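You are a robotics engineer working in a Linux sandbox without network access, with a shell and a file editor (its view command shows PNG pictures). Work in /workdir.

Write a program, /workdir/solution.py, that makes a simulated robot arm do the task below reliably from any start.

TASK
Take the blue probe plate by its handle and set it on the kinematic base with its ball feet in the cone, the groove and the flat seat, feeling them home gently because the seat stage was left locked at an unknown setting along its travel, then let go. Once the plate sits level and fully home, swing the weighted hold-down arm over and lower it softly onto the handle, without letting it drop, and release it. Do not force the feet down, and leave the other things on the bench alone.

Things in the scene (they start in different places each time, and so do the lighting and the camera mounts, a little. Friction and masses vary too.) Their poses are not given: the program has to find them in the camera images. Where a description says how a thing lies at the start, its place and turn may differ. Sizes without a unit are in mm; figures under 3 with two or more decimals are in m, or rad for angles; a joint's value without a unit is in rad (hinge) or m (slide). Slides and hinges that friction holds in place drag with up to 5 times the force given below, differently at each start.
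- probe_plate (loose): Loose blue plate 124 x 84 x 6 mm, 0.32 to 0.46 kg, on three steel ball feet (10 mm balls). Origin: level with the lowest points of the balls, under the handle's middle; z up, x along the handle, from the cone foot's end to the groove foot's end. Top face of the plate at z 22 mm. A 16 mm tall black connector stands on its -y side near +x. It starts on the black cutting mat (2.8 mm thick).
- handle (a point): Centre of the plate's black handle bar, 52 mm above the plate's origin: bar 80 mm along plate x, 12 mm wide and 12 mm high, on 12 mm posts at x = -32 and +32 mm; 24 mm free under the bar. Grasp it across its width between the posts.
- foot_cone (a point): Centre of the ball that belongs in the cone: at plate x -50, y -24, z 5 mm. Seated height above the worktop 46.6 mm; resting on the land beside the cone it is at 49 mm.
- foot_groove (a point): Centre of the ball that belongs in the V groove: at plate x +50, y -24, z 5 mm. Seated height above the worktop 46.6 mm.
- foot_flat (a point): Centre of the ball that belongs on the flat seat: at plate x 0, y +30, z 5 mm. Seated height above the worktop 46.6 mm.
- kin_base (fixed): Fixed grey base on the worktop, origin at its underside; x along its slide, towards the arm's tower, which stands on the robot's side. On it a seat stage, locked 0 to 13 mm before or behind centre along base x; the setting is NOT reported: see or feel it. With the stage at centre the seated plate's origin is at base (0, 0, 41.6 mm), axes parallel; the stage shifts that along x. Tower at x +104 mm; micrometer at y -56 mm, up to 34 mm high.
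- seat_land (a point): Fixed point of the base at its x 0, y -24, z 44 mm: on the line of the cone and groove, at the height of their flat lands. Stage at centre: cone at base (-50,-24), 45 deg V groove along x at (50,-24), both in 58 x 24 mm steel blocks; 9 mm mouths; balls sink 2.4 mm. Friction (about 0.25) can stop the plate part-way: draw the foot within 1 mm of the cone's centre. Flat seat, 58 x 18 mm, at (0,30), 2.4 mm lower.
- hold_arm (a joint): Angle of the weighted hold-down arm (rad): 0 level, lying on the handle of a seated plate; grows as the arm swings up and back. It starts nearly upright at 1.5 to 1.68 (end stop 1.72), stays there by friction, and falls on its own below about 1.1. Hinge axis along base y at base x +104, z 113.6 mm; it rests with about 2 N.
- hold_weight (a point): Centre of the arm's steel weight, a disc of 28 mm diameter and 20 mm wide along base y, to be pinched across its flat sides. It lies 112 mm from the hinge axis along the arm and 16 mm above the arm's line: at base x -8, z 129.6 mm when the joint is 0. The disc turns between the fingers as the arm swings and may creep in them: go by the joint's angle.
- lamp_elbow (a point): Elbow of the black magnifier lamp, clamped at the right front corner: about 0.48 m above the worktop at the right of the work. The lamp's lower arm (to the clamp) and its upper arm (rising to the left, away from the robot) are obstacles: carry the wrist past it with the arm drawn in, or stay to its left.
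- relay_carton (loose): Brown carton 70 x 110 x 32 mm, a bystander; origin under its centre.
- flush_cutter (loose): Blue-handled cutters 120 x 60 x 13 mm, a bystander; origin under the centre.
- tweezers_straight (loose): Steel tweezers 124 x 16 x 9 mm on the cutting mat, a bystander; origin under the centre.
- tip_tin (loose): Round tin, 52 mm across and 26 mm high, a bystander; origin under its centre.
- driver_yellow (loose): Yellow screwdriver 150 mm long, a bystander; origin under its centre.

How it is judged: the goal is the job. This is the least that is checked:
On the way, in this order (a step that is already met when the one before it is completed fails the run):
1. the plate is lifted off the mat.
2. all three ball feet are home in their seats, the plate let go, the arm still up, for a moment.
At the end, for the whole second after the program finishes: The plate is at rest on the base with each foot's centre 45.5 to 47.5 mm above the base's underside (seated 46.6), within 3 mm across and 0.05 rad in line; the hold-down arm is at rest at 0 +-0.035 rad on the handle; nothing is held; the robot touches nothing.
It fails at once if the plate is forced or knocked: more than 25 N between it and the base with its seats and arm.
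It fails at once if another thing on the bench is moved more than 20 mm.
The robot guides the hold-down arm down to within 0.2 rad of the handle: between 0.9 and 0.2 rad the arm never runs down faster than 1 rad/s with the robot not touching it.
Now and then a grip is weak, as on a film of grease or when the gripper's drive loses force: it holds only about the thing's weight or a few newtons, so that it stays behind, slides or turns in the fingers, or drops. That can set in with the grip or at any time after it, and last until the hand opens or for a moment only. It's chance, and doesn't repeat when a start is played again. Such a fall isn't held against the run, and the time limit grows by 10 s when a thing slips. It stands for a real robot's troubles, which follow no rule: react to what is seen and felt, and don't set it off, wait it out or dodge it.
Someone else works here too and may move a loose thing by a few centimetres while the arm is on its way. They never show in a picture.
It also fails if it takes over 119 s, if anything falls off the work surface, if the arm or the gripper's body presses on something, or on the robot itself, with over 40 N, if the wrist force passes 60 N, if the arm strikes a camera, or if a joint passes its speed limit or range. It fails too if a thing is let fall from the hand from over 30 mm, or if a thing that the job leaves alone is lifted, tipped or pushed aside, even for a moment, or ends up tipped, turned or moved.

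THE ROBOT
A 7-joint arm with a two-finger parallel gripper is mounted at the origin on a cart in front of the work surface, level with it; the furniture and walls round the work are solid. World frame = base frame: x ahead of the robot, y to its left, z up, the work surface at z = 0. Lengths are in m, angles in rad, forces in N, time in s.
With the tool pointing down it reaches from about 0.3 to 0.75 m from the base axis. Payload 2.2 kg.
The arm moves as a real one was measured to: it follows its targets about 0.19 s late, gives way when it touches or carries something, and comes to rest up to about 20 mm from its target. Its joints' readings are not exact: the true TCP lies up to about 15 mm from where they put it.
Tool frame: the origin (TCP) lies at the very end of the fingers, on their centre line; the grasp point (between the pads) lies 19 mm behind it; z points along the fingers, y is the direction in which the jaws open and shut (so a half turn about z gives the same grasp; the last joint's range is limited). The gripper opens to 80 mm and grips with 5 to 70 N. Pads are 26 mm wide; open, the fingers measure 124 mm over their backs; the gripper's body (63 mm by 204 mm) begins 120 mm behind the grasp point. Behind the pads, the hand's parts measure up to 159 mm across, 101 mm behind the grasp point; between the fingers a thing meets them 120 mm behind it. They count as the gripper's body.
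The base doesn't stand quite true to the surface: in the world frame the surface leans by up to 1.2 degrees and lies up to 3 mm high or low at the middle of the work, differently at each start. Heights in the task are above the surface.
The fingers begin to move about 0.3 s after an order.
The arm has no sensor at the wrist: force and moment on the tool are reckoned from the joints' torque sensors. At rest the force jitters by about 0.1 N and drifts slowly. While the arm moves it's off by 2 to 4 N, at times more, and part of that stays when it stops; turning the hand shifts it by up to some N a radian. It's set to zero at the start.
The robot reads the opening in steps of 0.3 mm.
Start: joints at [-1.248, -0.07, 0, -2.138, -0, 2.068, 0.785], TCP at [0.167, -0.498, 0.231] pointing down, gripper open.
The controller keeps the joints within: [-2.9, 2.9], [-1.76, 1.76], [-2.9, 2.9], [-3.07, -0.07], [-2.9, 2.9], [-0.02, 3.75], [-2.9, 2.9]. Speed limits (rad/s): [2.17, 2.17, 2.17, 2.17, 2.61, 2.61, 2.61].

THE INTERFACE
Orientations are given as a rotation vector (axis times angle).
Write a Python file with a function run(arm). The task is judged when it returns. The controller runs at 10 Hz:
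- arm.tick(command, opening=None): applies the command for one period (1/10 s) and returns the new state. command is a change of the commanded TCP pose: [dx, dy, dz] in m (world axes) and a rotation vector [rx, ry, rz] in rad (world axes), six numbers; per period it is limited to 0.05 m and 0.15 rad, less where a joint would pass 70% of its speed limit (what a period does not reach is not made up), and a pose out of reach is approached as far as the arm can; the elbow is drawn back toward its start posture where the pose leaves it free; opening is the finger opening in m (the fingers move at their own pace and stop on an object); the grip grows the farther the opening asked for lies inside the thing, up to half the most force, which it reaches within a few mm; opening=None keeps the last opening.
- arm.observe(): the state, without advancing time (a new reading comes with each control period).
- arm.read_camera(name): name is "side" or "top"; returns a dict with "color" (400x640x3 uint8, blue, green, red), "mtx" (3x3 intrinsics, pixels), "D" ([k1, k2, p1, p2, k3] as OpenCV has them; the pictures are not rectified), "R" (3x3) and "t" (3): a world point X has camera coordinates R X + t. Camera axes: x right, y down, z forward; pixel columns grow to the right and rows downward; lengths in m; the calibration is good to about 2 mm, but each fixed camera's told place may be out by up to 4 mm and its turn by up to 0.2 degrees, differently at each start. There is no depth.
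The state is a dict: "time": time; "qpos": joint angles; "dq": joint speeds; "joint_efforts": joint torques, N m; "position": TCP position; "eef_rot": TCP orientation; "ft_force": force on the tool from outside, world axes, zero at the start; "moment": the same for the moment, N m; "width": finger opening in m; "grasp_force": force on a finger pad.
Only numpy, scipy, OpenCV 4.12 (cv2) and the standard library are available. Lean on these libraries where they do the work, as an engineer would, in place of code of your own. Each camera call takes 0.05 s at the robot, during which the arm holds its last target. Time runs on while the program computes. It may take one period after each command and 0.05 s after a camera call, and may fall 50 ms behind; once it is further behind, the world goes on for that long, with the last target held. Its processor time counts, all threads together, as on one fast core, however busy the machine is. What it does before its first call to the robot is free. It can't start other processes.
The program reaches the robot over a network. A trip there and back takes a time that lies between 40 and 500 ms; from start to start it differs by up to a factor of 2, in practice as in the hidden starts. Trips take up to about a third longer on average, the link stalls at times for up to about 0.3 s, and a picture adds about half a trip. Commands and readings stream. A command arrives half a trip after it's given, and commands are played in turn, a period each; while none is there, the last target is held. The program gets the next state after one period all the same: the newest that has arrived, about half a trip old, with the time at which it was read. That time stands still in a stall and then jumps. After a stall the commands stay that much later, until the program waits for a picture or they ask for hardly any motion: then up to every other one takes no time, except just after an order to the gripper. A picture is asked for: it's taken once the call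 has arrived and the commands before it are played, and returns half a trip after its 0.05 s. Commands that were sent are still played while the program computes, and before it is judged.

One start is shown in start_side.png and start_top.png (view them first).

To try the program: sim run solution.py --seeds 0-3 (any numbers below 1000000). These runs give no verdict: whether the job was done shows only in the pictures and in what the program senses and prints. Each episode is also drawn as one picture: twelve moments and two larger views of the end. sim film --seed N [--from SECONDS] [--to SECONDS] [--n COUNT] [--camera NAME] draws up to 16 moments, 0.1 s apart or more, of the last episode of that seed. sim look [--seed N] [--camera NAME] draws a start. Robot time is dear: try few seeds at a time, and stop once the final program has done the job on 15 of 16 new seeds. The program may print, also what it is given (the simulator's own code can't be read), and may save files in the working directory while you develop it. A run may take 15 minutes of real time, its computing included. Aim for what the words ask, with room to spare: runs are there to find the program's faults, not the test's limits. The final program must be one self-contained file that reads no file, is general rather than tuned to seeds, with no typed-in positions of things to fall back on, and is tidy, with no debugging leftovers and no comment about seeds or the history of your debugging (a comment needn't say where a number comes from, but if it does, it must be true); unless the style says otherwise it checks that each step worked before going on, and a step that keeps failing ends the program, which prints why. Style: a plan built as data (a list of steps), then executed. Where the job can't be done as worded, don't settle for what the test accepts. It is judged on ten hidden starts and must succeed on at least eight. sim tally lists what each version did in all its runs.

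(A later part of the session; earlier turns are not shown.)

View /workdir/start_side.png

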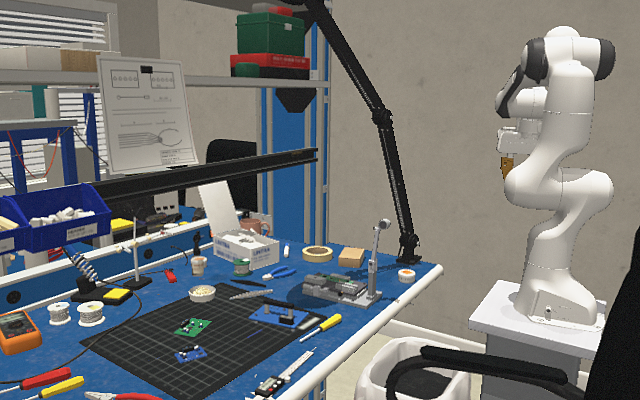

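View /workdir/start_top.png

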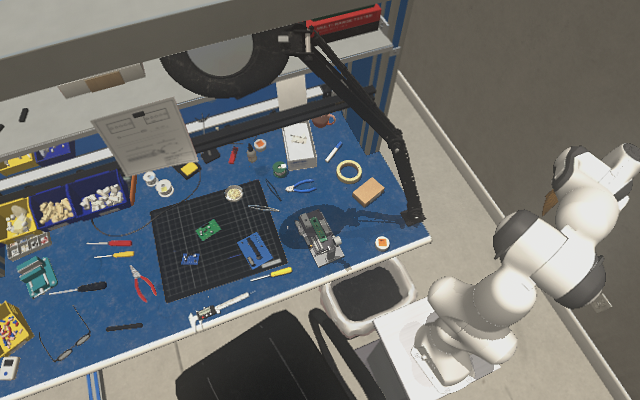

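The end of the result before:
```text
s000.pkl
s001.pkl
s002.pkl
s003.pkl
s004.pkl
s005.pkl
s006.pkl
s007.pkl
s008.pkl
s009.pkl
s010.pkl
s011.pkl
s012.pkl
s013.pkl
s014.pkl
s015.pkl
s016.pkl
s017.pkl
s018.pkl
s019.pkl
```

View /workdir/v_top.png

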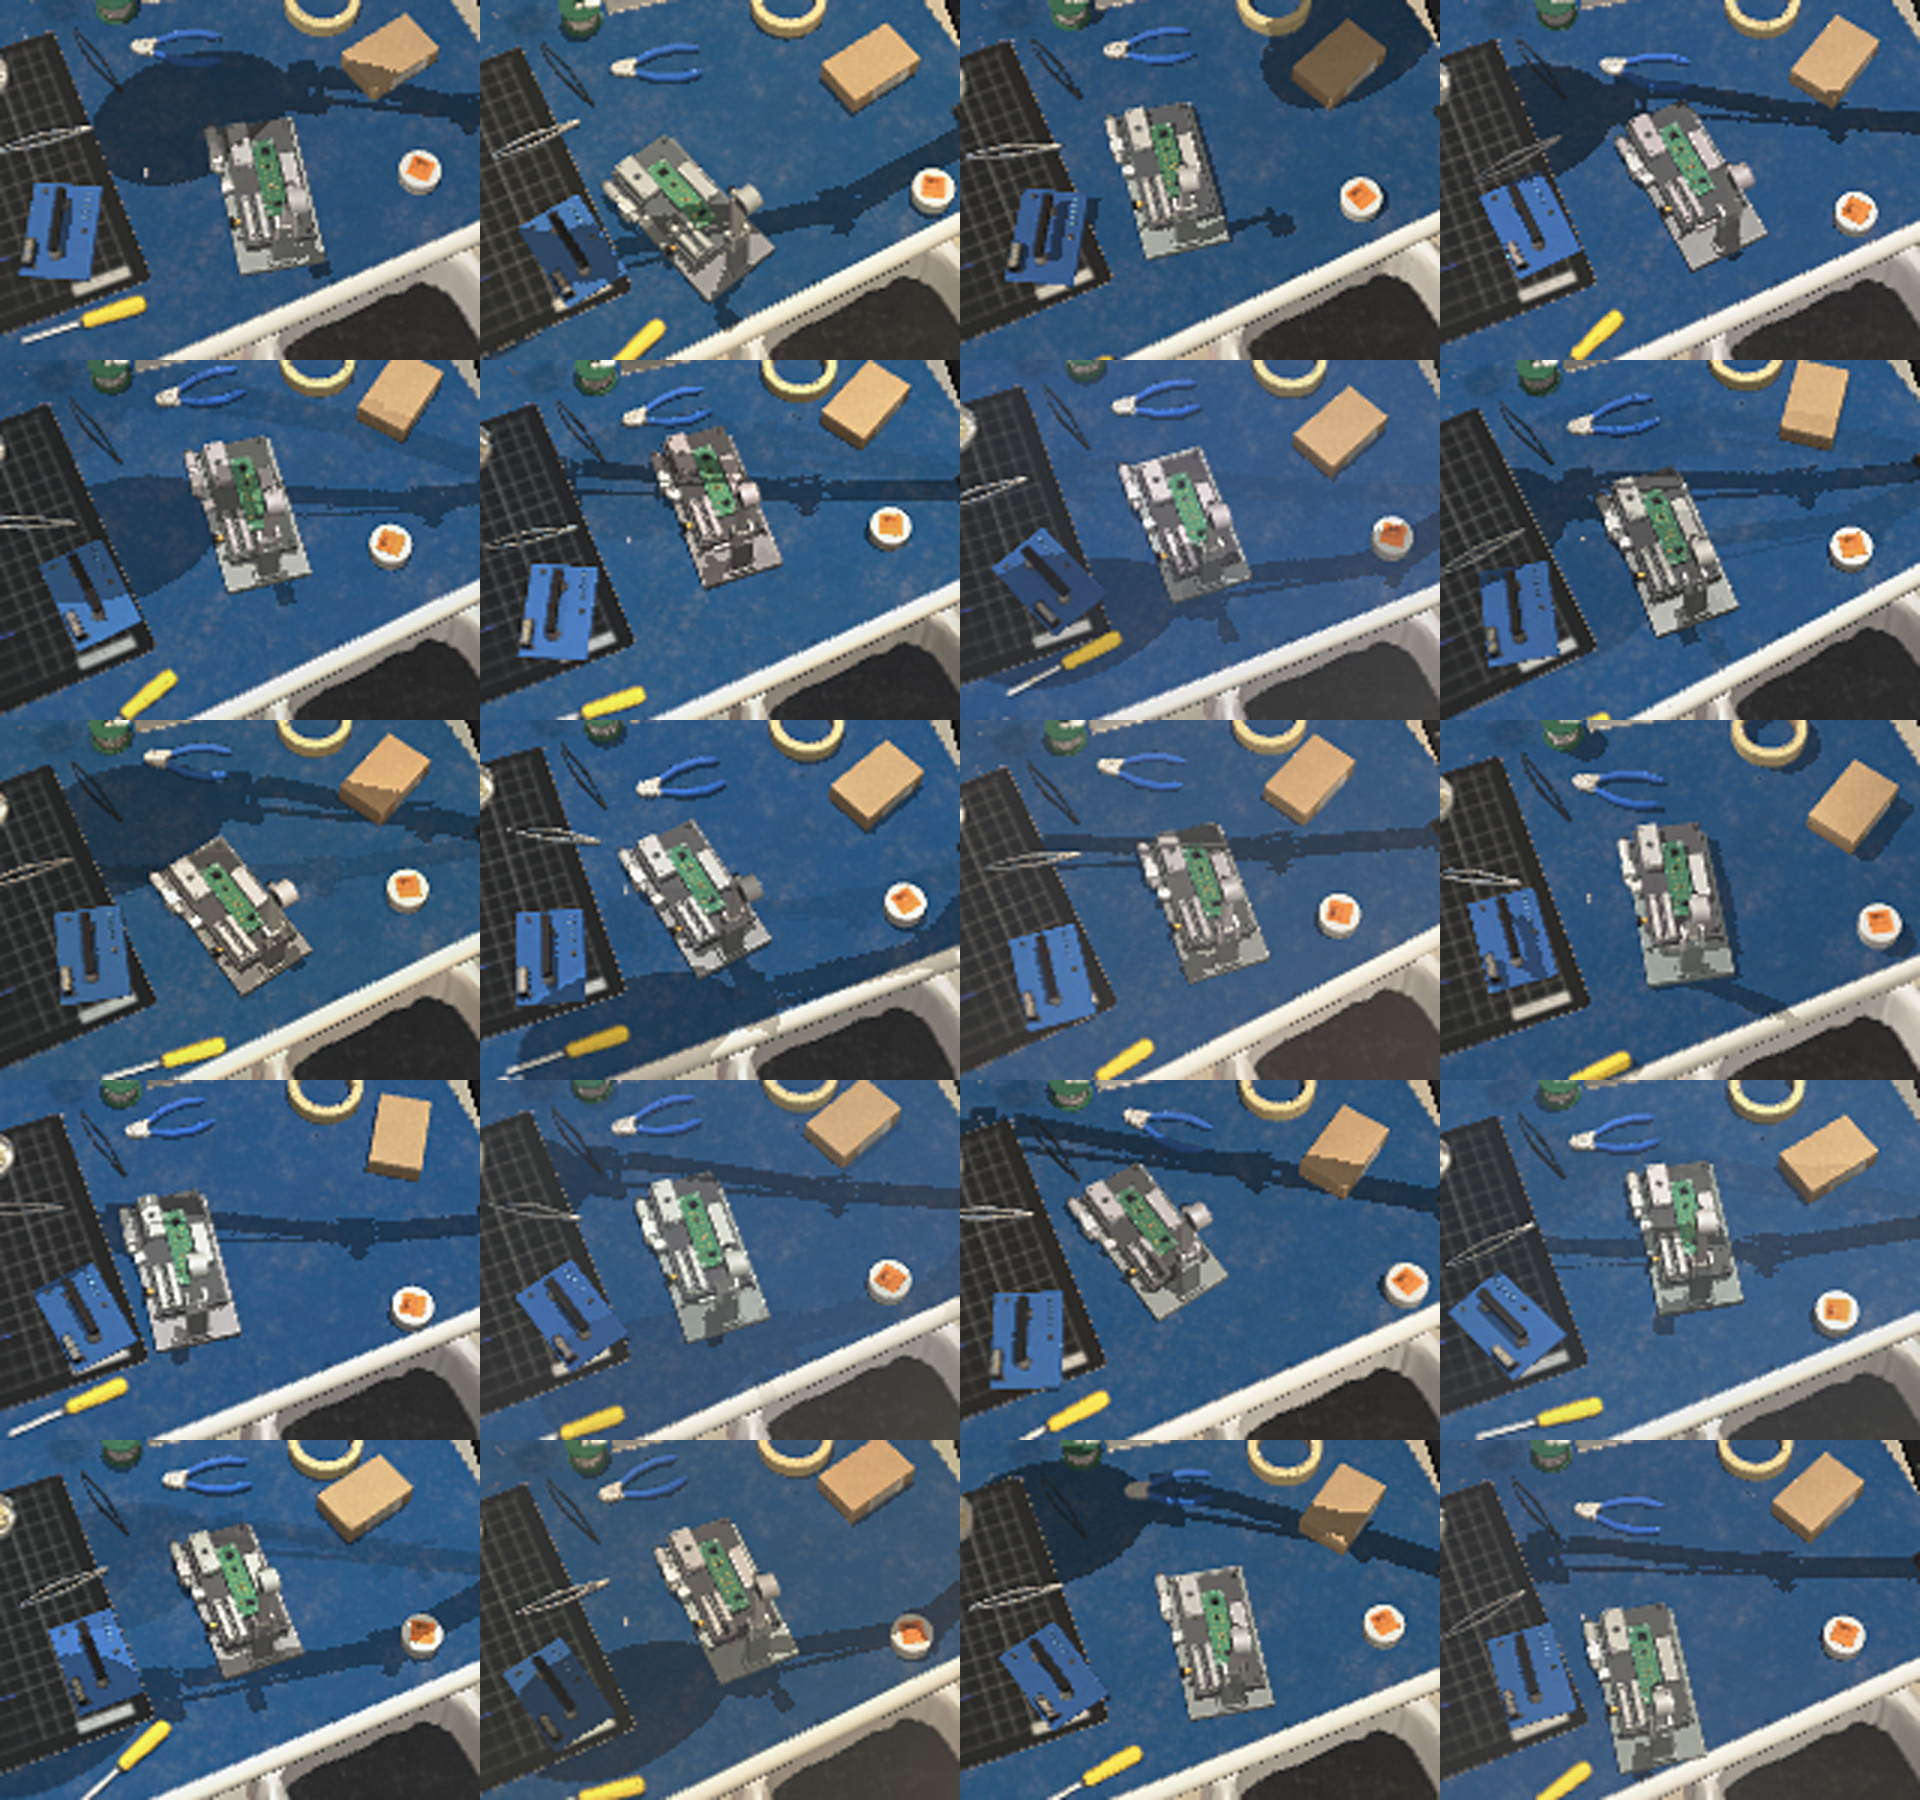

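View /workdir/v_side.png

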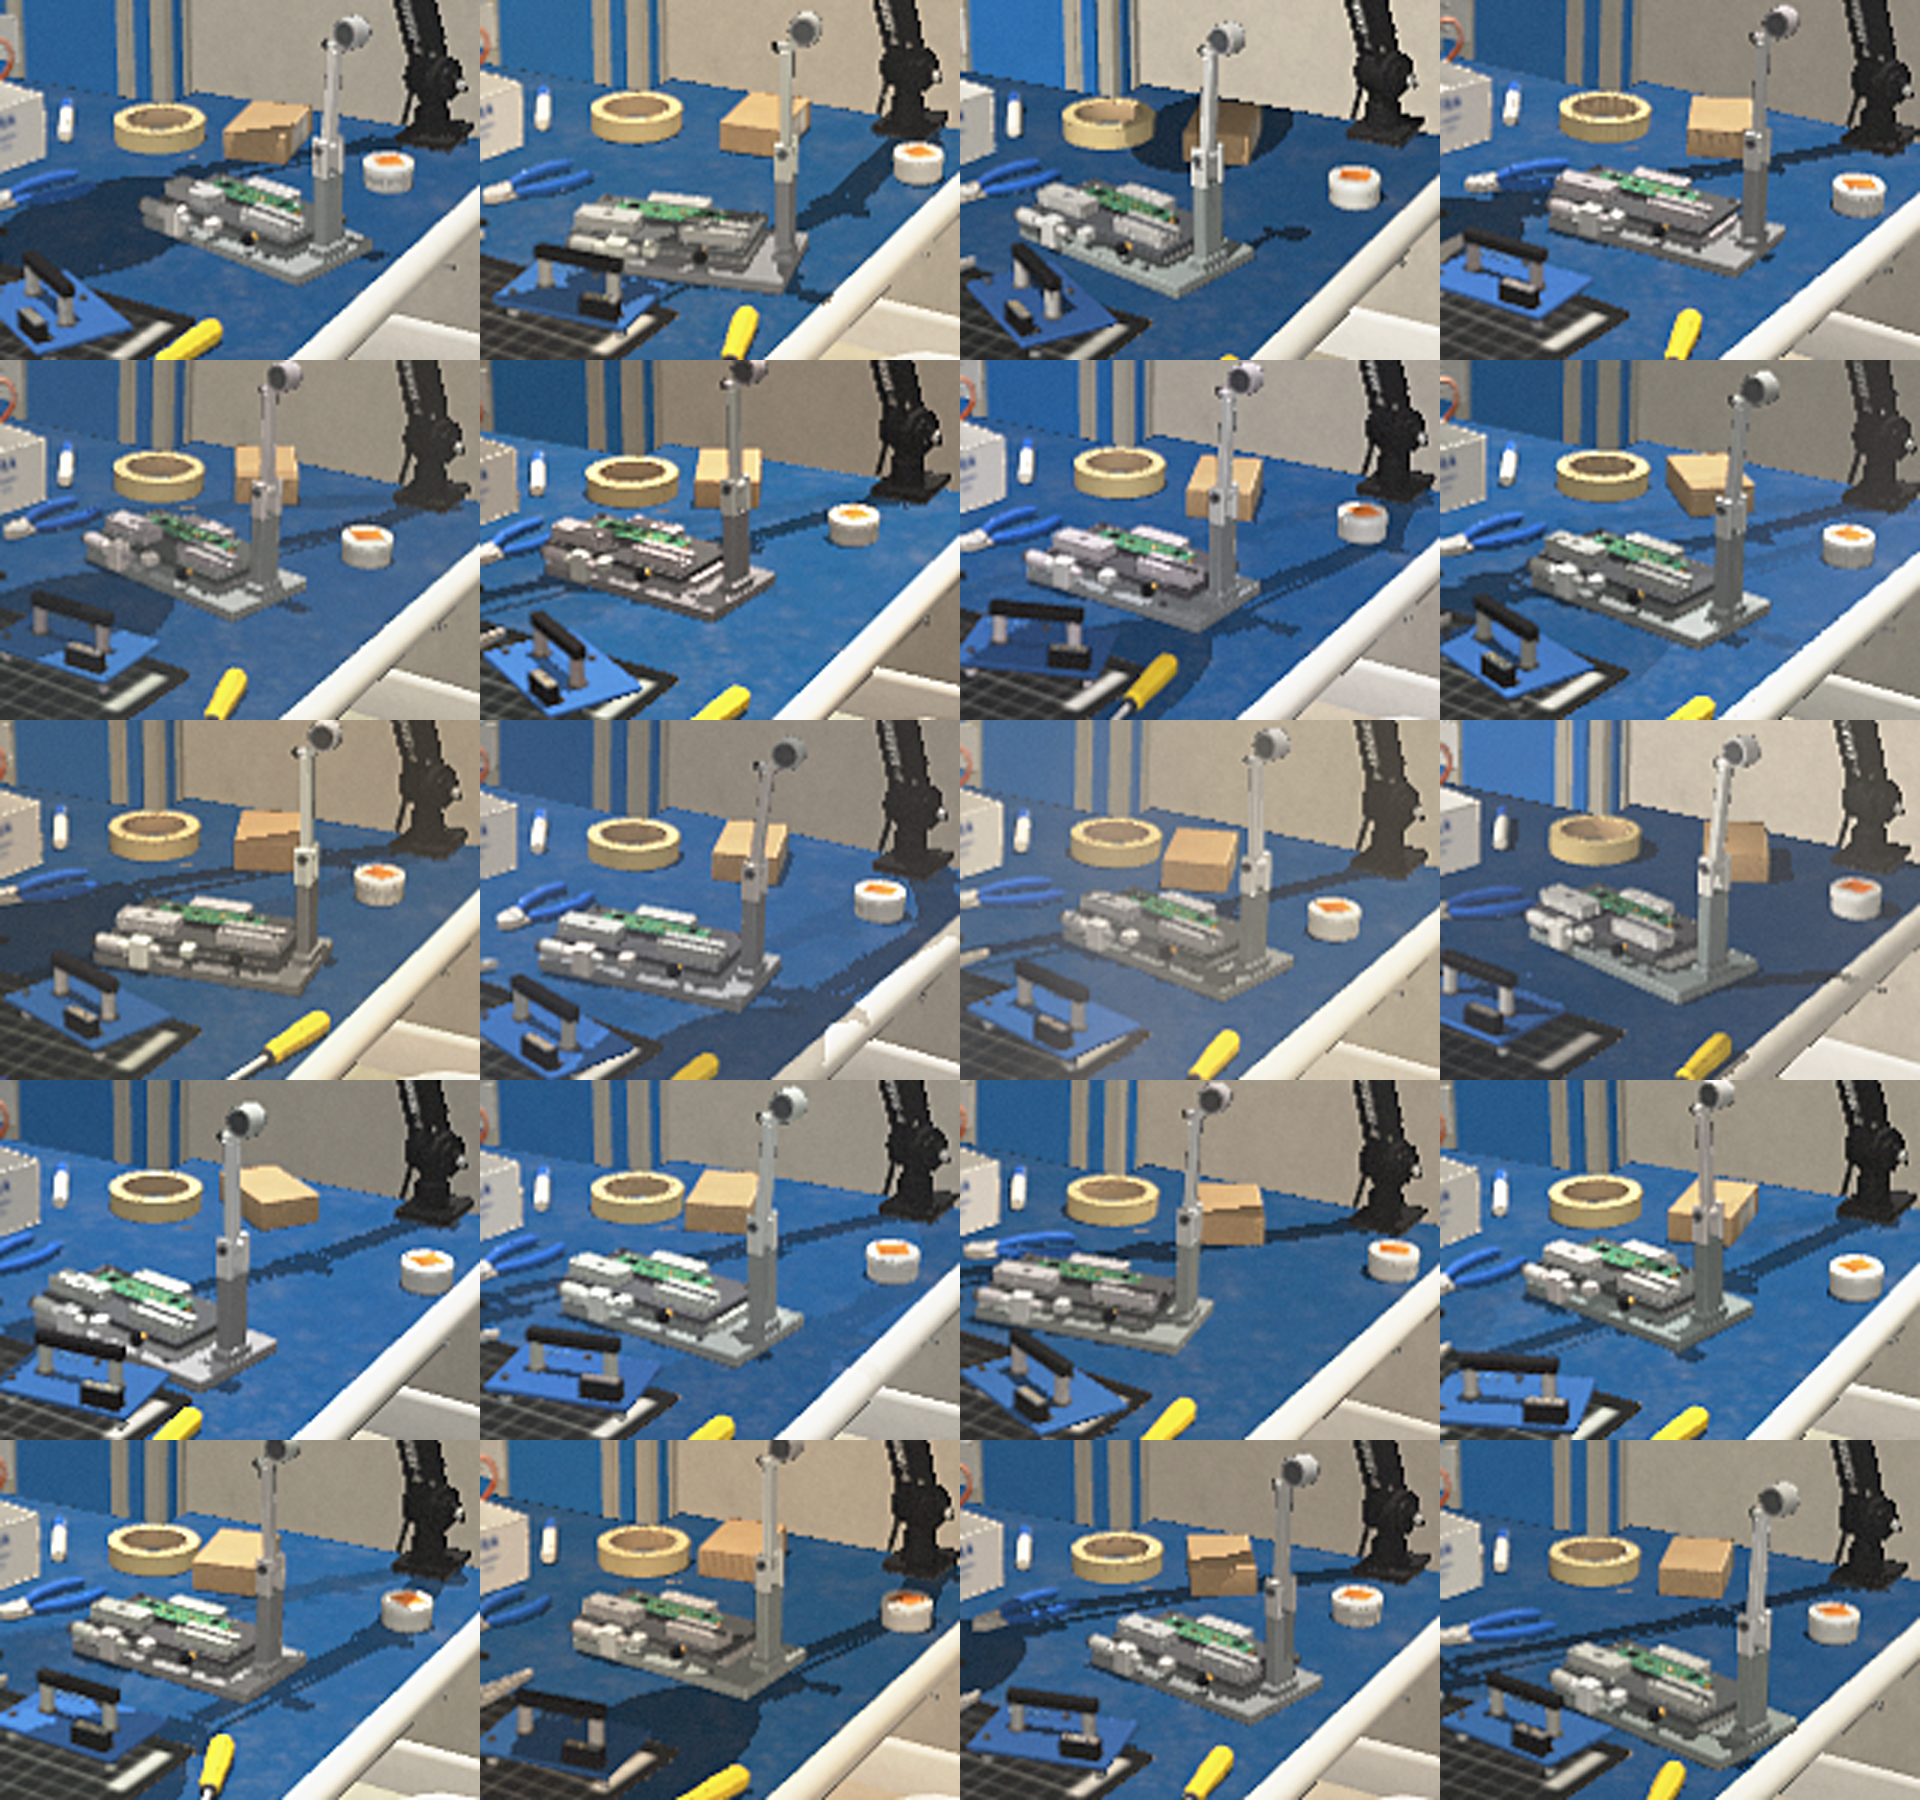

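```bash
cd /workdir; cat > util.py <<'E'
import pickle,glob,cv2,numpy as np
def load(i): return pickle.load(open(f'/workdir/data/s{i:03d}.pkl','rb'))
def proj(c,P):
    P=np.asarray(P,float); X=P@c['R'].T+c['t']; x=X[...,:2]/X[...,2:]
    x=x*(1+c['D'][0]*(x**2).sum(-1,keepdims=True))
    return x*c['mtx'][[0,1],[0,1]]+c['mtx'][:2,2]
def ray(c,p):
    x=cv2.undistortPoints(np.array([[p]],float),c['mtx'],c['D']).ravel()
    d=c['R'].T@np.r_[x,1]; return -c['R'].T@c['t'],d/np.linalg.norm(d)
def onz(c,p,z):
    o,d=ray(c,p); return o+d*(z-o[2])/d[2]
def tri(cs,ps):
    A=0;b=0
    for c,p in zip(cs,ps):
        o,d=ray(c,p);M=np.eye(3)-np.outer(d,d);A=A+M;b=b+M@o
    return np.linalg.solve(A,b)
def ortho(c,z,x0,x1,y0,y1,res,pose=(0,0,0)):
    x,y=np.meshgrid(np.arange(x0,x1,res),np.arange(y1,y0,-res))
    cs,sn=np.cos(pose[2]),np.sin(pose[2])
    P=np.stack([pose[0]+cs*x-sn*y,pose[1]+sn*x+cs*y,x*0+z],-1)
    u=proj(c,P).astype(np.float32)
    return cv2.remap(c['color'],u[...,0],u[...,1],cv2.INTER_CUBIC)
E
python3 - <<'E'
from util import *
d=load(0)
cv2.imwrite('v.png',np.vstack([cv2.resize(d[n]['color'],None,fx=2,fy=2,interpolation=cv2.INTER_CUBIC) for n in('side','top')]))
cv2.imwrite('v2.png',np.hstack([ortho(load(i)['top'],0,.25,.85,-.3,.7,.001) for i in (0,1,2)]))
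E
```

View /workdir/v.png

View /workdir/v2.png

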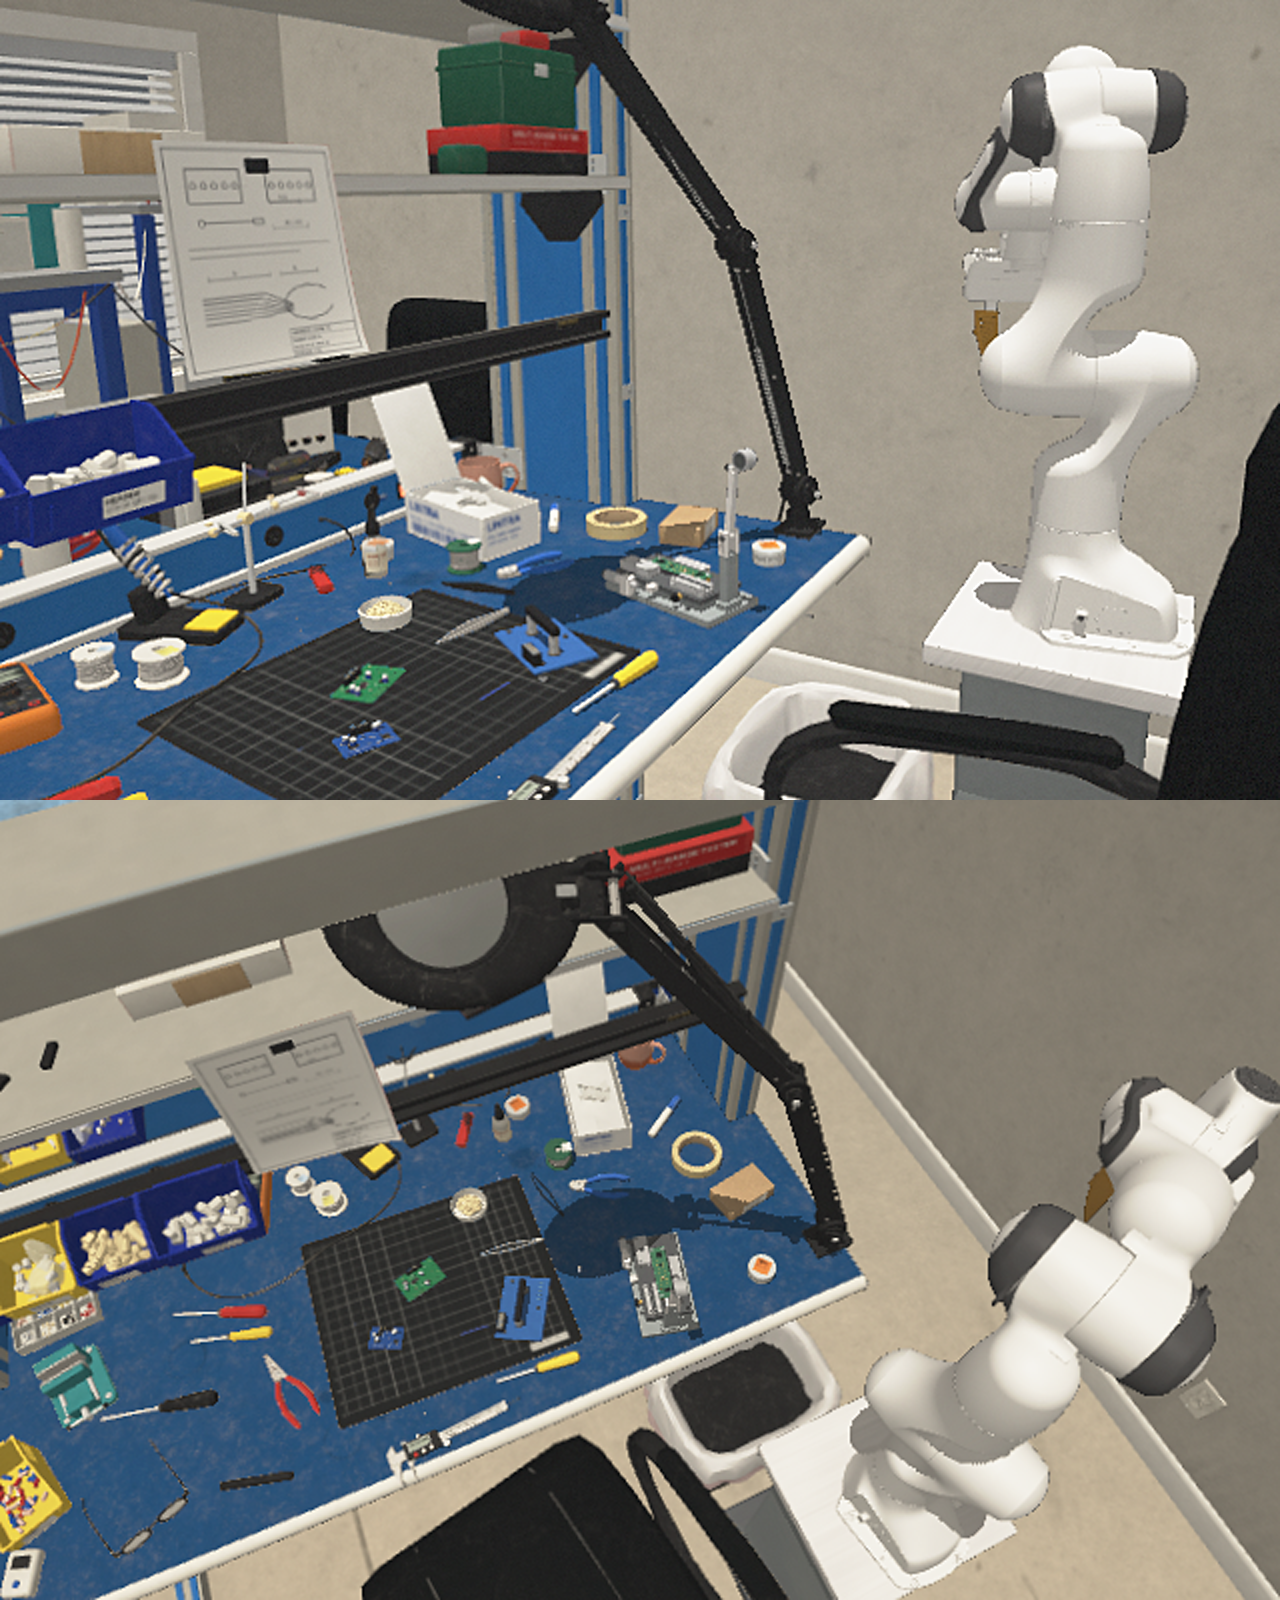

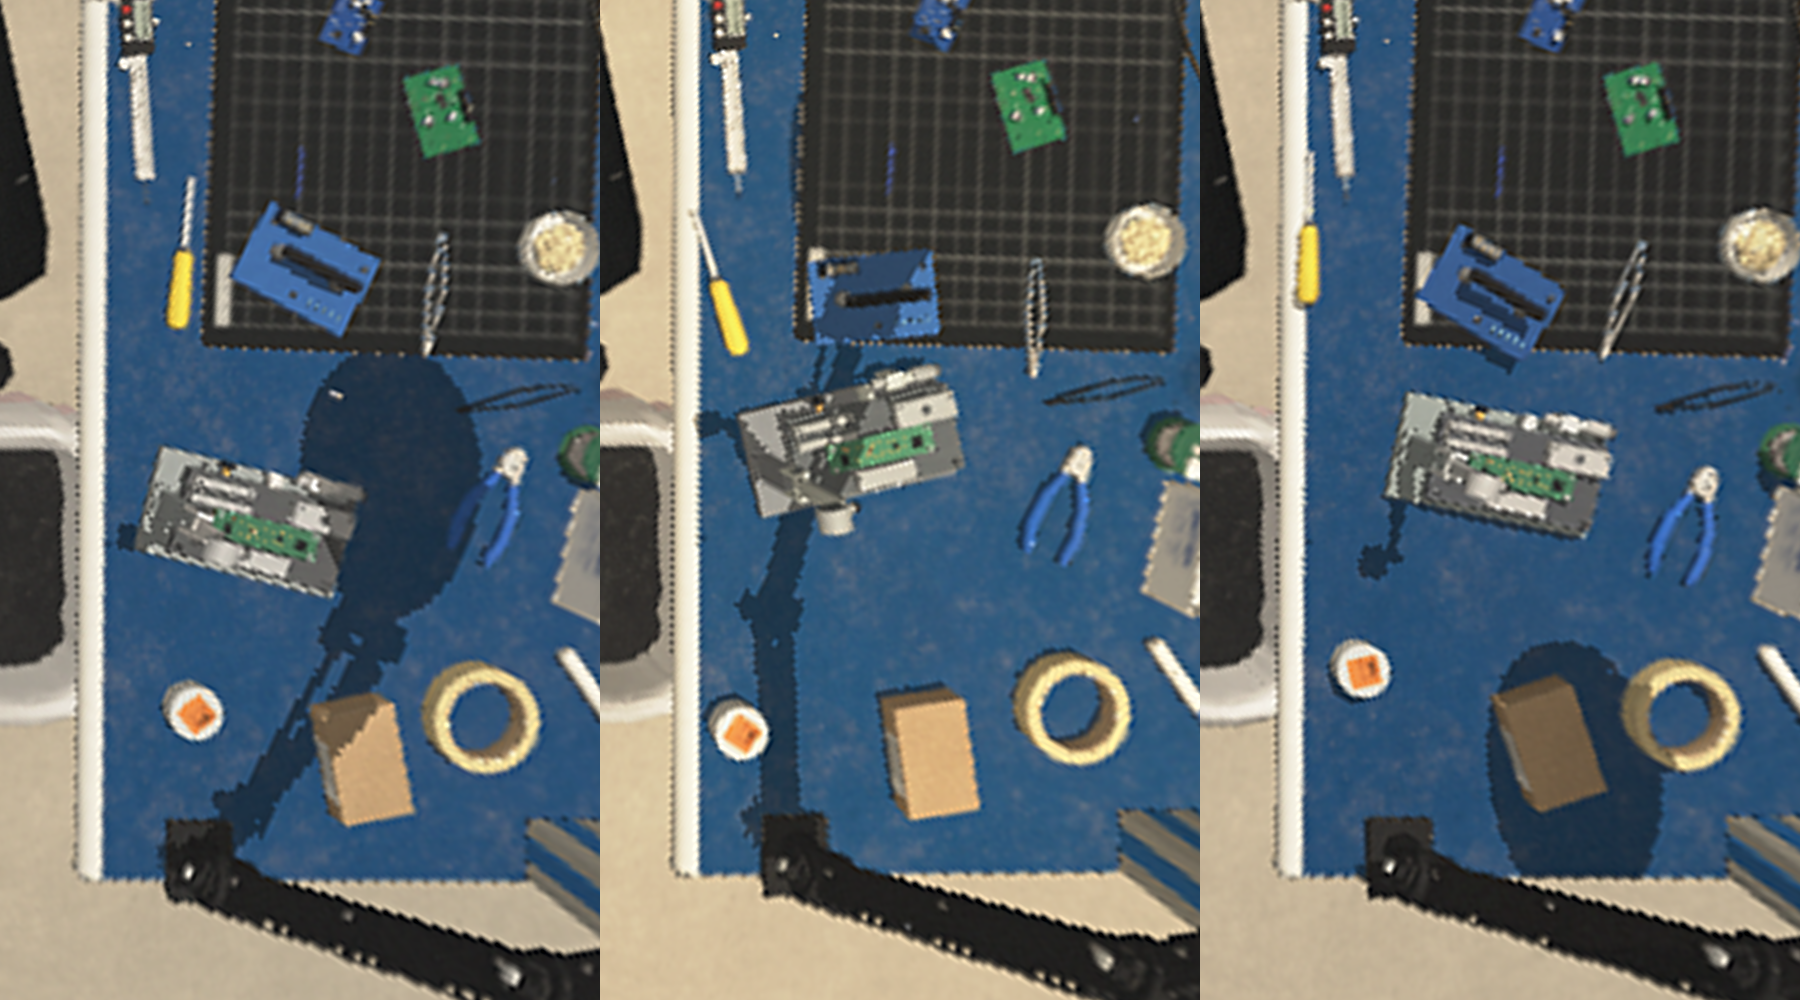

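```bash
cd /workdir; python3 - <<'E'
from util import *
d=load(0);cs=[d['side'],d['top']]
for n,a,b in [('clamp',(800,492),(833,1232)),('elbow',(737,245),(793,1082)),('head',(590,20),(615,885)),('weight',(744,460),(662,1283)),('sheet',(368,352),(400,1140)),('sheettop',(328,145),(353,1012)),('shelf',(630,180),(790,910))]:
    print(n,tri(cs,[np.array(a)/2-.25,(np.array(b)-[0,800])/2-.25]).round(3))
from scipy.spatial.transform import Rotation as Ro
print(Ro.from_rotvec(d['s']['eef_rot']).as_matrix().round(3))
E
```

```text
clamp [ 0.436 -0.147  0.06 ]
elbow [ 0.501 -0.025  0.476]
head [0.622 0.187 0.789]
weight [0.383 0.224 0.226]
sheet [0.708 0.524 0.388]
sheettop [0.749 0.52  0.622]
shelf [ 0.748 -0.141  0.571]
[[ 0.317 -0.948 -0.003]
 [-0.948 -0.317  0.008]
 [-0.009  0.    -1.   ]]
```

```bash
cd /workdir; cat > exp1.py <<'E'
import numpy as np, pickle
from scipy.spatial.transform import Rotation as Ro
def down(y): return Ro.from_euler('z',y)*Ro.from_euler('x',np.pi)
def run(arm):
    s=arm.observe(); L=[]; pics=[]
    C={'p':np.array([.167,-.498,.231]),'r':down(-1.248)}
    def go(p,r,o=None):
        s=arm.tick(np.r_[p-C['p'],(r*C['r'].inv()).as_rotvec()],o); C['p']=np.array(p);C['r']=r
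        L.append(dict(s,cp=C['p'],cr=r.as_rotvec())); return s
    def line(p,y,n,o=None):
        p0,r0=C['p'],C['r']; dr=(down(y)*r0.inv()).as_rotvec()
        for k in range(1,n+1):
            u=k/n;u=u*u*(3-2*u); go(p0+(np.array(p)-p0)*u,Ro.from_rotvec(dr*u)*r0,o)
    def wait(n,o=None):
        for _ in range(n): go(C['p'],C['r'],o)
    def pic():
        pics.append({n:arm.read_camera(n) for n in('side','top')}); pics[-1]['s']=arm.observe()
    line([.34*np.cos(-1.248),.34*np.sin(-1.248),.30],-1.248,12)
    for k in range(1,26):
        u=k/25;u=u*u*(3-2*u);a=-1.248+u*(1.248+.75)
        go(np.array([.34*np.cos(a),.34*np.sin(a),.30]),down(a))
    line([.54,.42,.14],-.45,20); wait(12); pic()
    wait(10,.03); pic()
    wait(10,.012); pic()
    line([.49,.19,.13],-.2,20); wait(12); pic()
    p0=C['p'].copy()
    for ax in range(3):
        for sg,n in((1,15),(-1,30),(1,15)):
            for k in range(n): go(C['p']+np.eye(3)[ax]*sg*.001,C['r'])
        wait(5)
    line([.49,.19,.28],-.2,12,.05); line([.385,.224,.28],-.2,12); wait(10); pic()
    pickle.dump((L,pics),open('/workdir/data/e1.pkl','wb'))
E
sim run exp1.py --seeds 0; python3 -c "import matplotlib; print('mpl')"
```

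```text
seed 0: ran (39.45 s)
  peaks (forces smoothed over 0.04 s; joint_speed as a share of its limit): {'wrist_N': 1.11, 'joint_speed': 0.45}
seed 0 drawn, picture: /workdir/pics/film_23_0.png
1 run
Traceback (most recent call last):
  File "<string>", line 1, in <module>
    import matplotlib; print('mpl')
    ^^^^^^^^^^^^^^^^^
ModuleNotFoundError: No module named 'matplotlib'
```

```bash
cd /workdir; cat >> util.py <<'E'
def plot(series,fn='p.png',W=1800,H=220):
    """series: list of (title, t, ys[n,k])"""
    out=[]
    col=[(0,0,220),(0,150,0),(220,0,0),(0,160,220),(200,0,200),(160,160,0),(0,0,0)]
    t0=min(s[1][0] for s in series);t1=max(s[1][-1] for s in series)
    for ti,t,y in series:
        y=np.asarray(y,float).reshape(len(t),-1);im=np.full((H,W,3),255,np.uint8)
        lo,hi=np.nanmin(y),np.nanmax(y);hi+=1e-9
        X=lambda v:60+(np.asarray(v)-t0)/(t1-t0)*(W-70);Y=lambda v:H-15-(np.asarray(v)-lo)/(hi-lo)*(H-25)
        st=10**np.floor(np.log10((hi-lo)/3));st*=[m for m in(1,2,5,10) if (hi-lo)/st/m<9][0]
        for v in np.arange(np.ceil(lo/st)*st,hi,st):
            cv2.line(im,(60,int(Y(v))),(W,int(Y(v))),(220,)*3);cv2.putText(im,'%.4g'%round(v,6),(2,int(Y(v))+4),0,.4,(0,0,0))
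        for v in np.arange(np.ceil(t0),t1,1 if t1-t0<45 else 2):
            cv2.line(im,(int(X(v)),0),(int(X(v)),H-15),(230,)*3);cv2.putText(im,'%d'%v,(int(X(v))-5,H-3),0,.4,(0,0,0))
        for k in range(y.shape[1]):
            cv2.polylines(im,[np.int32(np.c_[X(t),Y(y[:,k])]*8)],False,col[k%7],1,cv2.LINE_AA,3)
        cv2.putText(im,ti,(70,14),0,.5,(0,0,0));out.append(im)
    cv2.imwrite(fn,np.vstack(out))
E
python3 - <<'E'
from util import *
from scipy.spatial.transform import Rotation as Ro
L,pics=pickle.load(open('data/e1.pkl','rb'))
g=lambda k:np.array([l[k] for l in L]);t=g('time')
re=(Ro.from_rotvec(g('eef_rot'))*Ro.from_rotvec(g('cr')).inv()).as_rotvec()
m=(t>14)&(t<36)
o=g('cp')[m][30]
plot([('err mm',t,np.clip((g('position')-g('cp'))*1e3,-25,25)),('rot err',t,np.clip(re,-.06,.06)),('pos',t,np.clip(np.c_[g('position')-o,g('cp')-o]*1e3,-20,20)),('F',t,g('ft_force')),('M',t,g('moment')),('w',t,g('width')),('dt',t[1:],np.diff(t))])
r=[]
for p in pics:
    q=[]
    for n in('side','top'):
        u=proj(p[n],p['s']['position']).astype(int)
        q.append(cv2.resize(p[n]['color'][u[1]-70:u[1]+50,u[0]-48:u[0]+48],None,fx=4,fy=4,interpolation=cv2.INTER_CUBIC))
        v=(proj(p[n],p['s']['position'])-u+[48.5,70.5])*4
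        cv2.circle(q[-1],tuple(v.astype(int)),3,(0,0,255),-1)
    r.append(np.vstack(q))
cv2.imwrite('v.png',np.hstack(r))
E
```

View /workdir/p.png

View /workdir/v.png

View /workdir/pics/film_23_0.png

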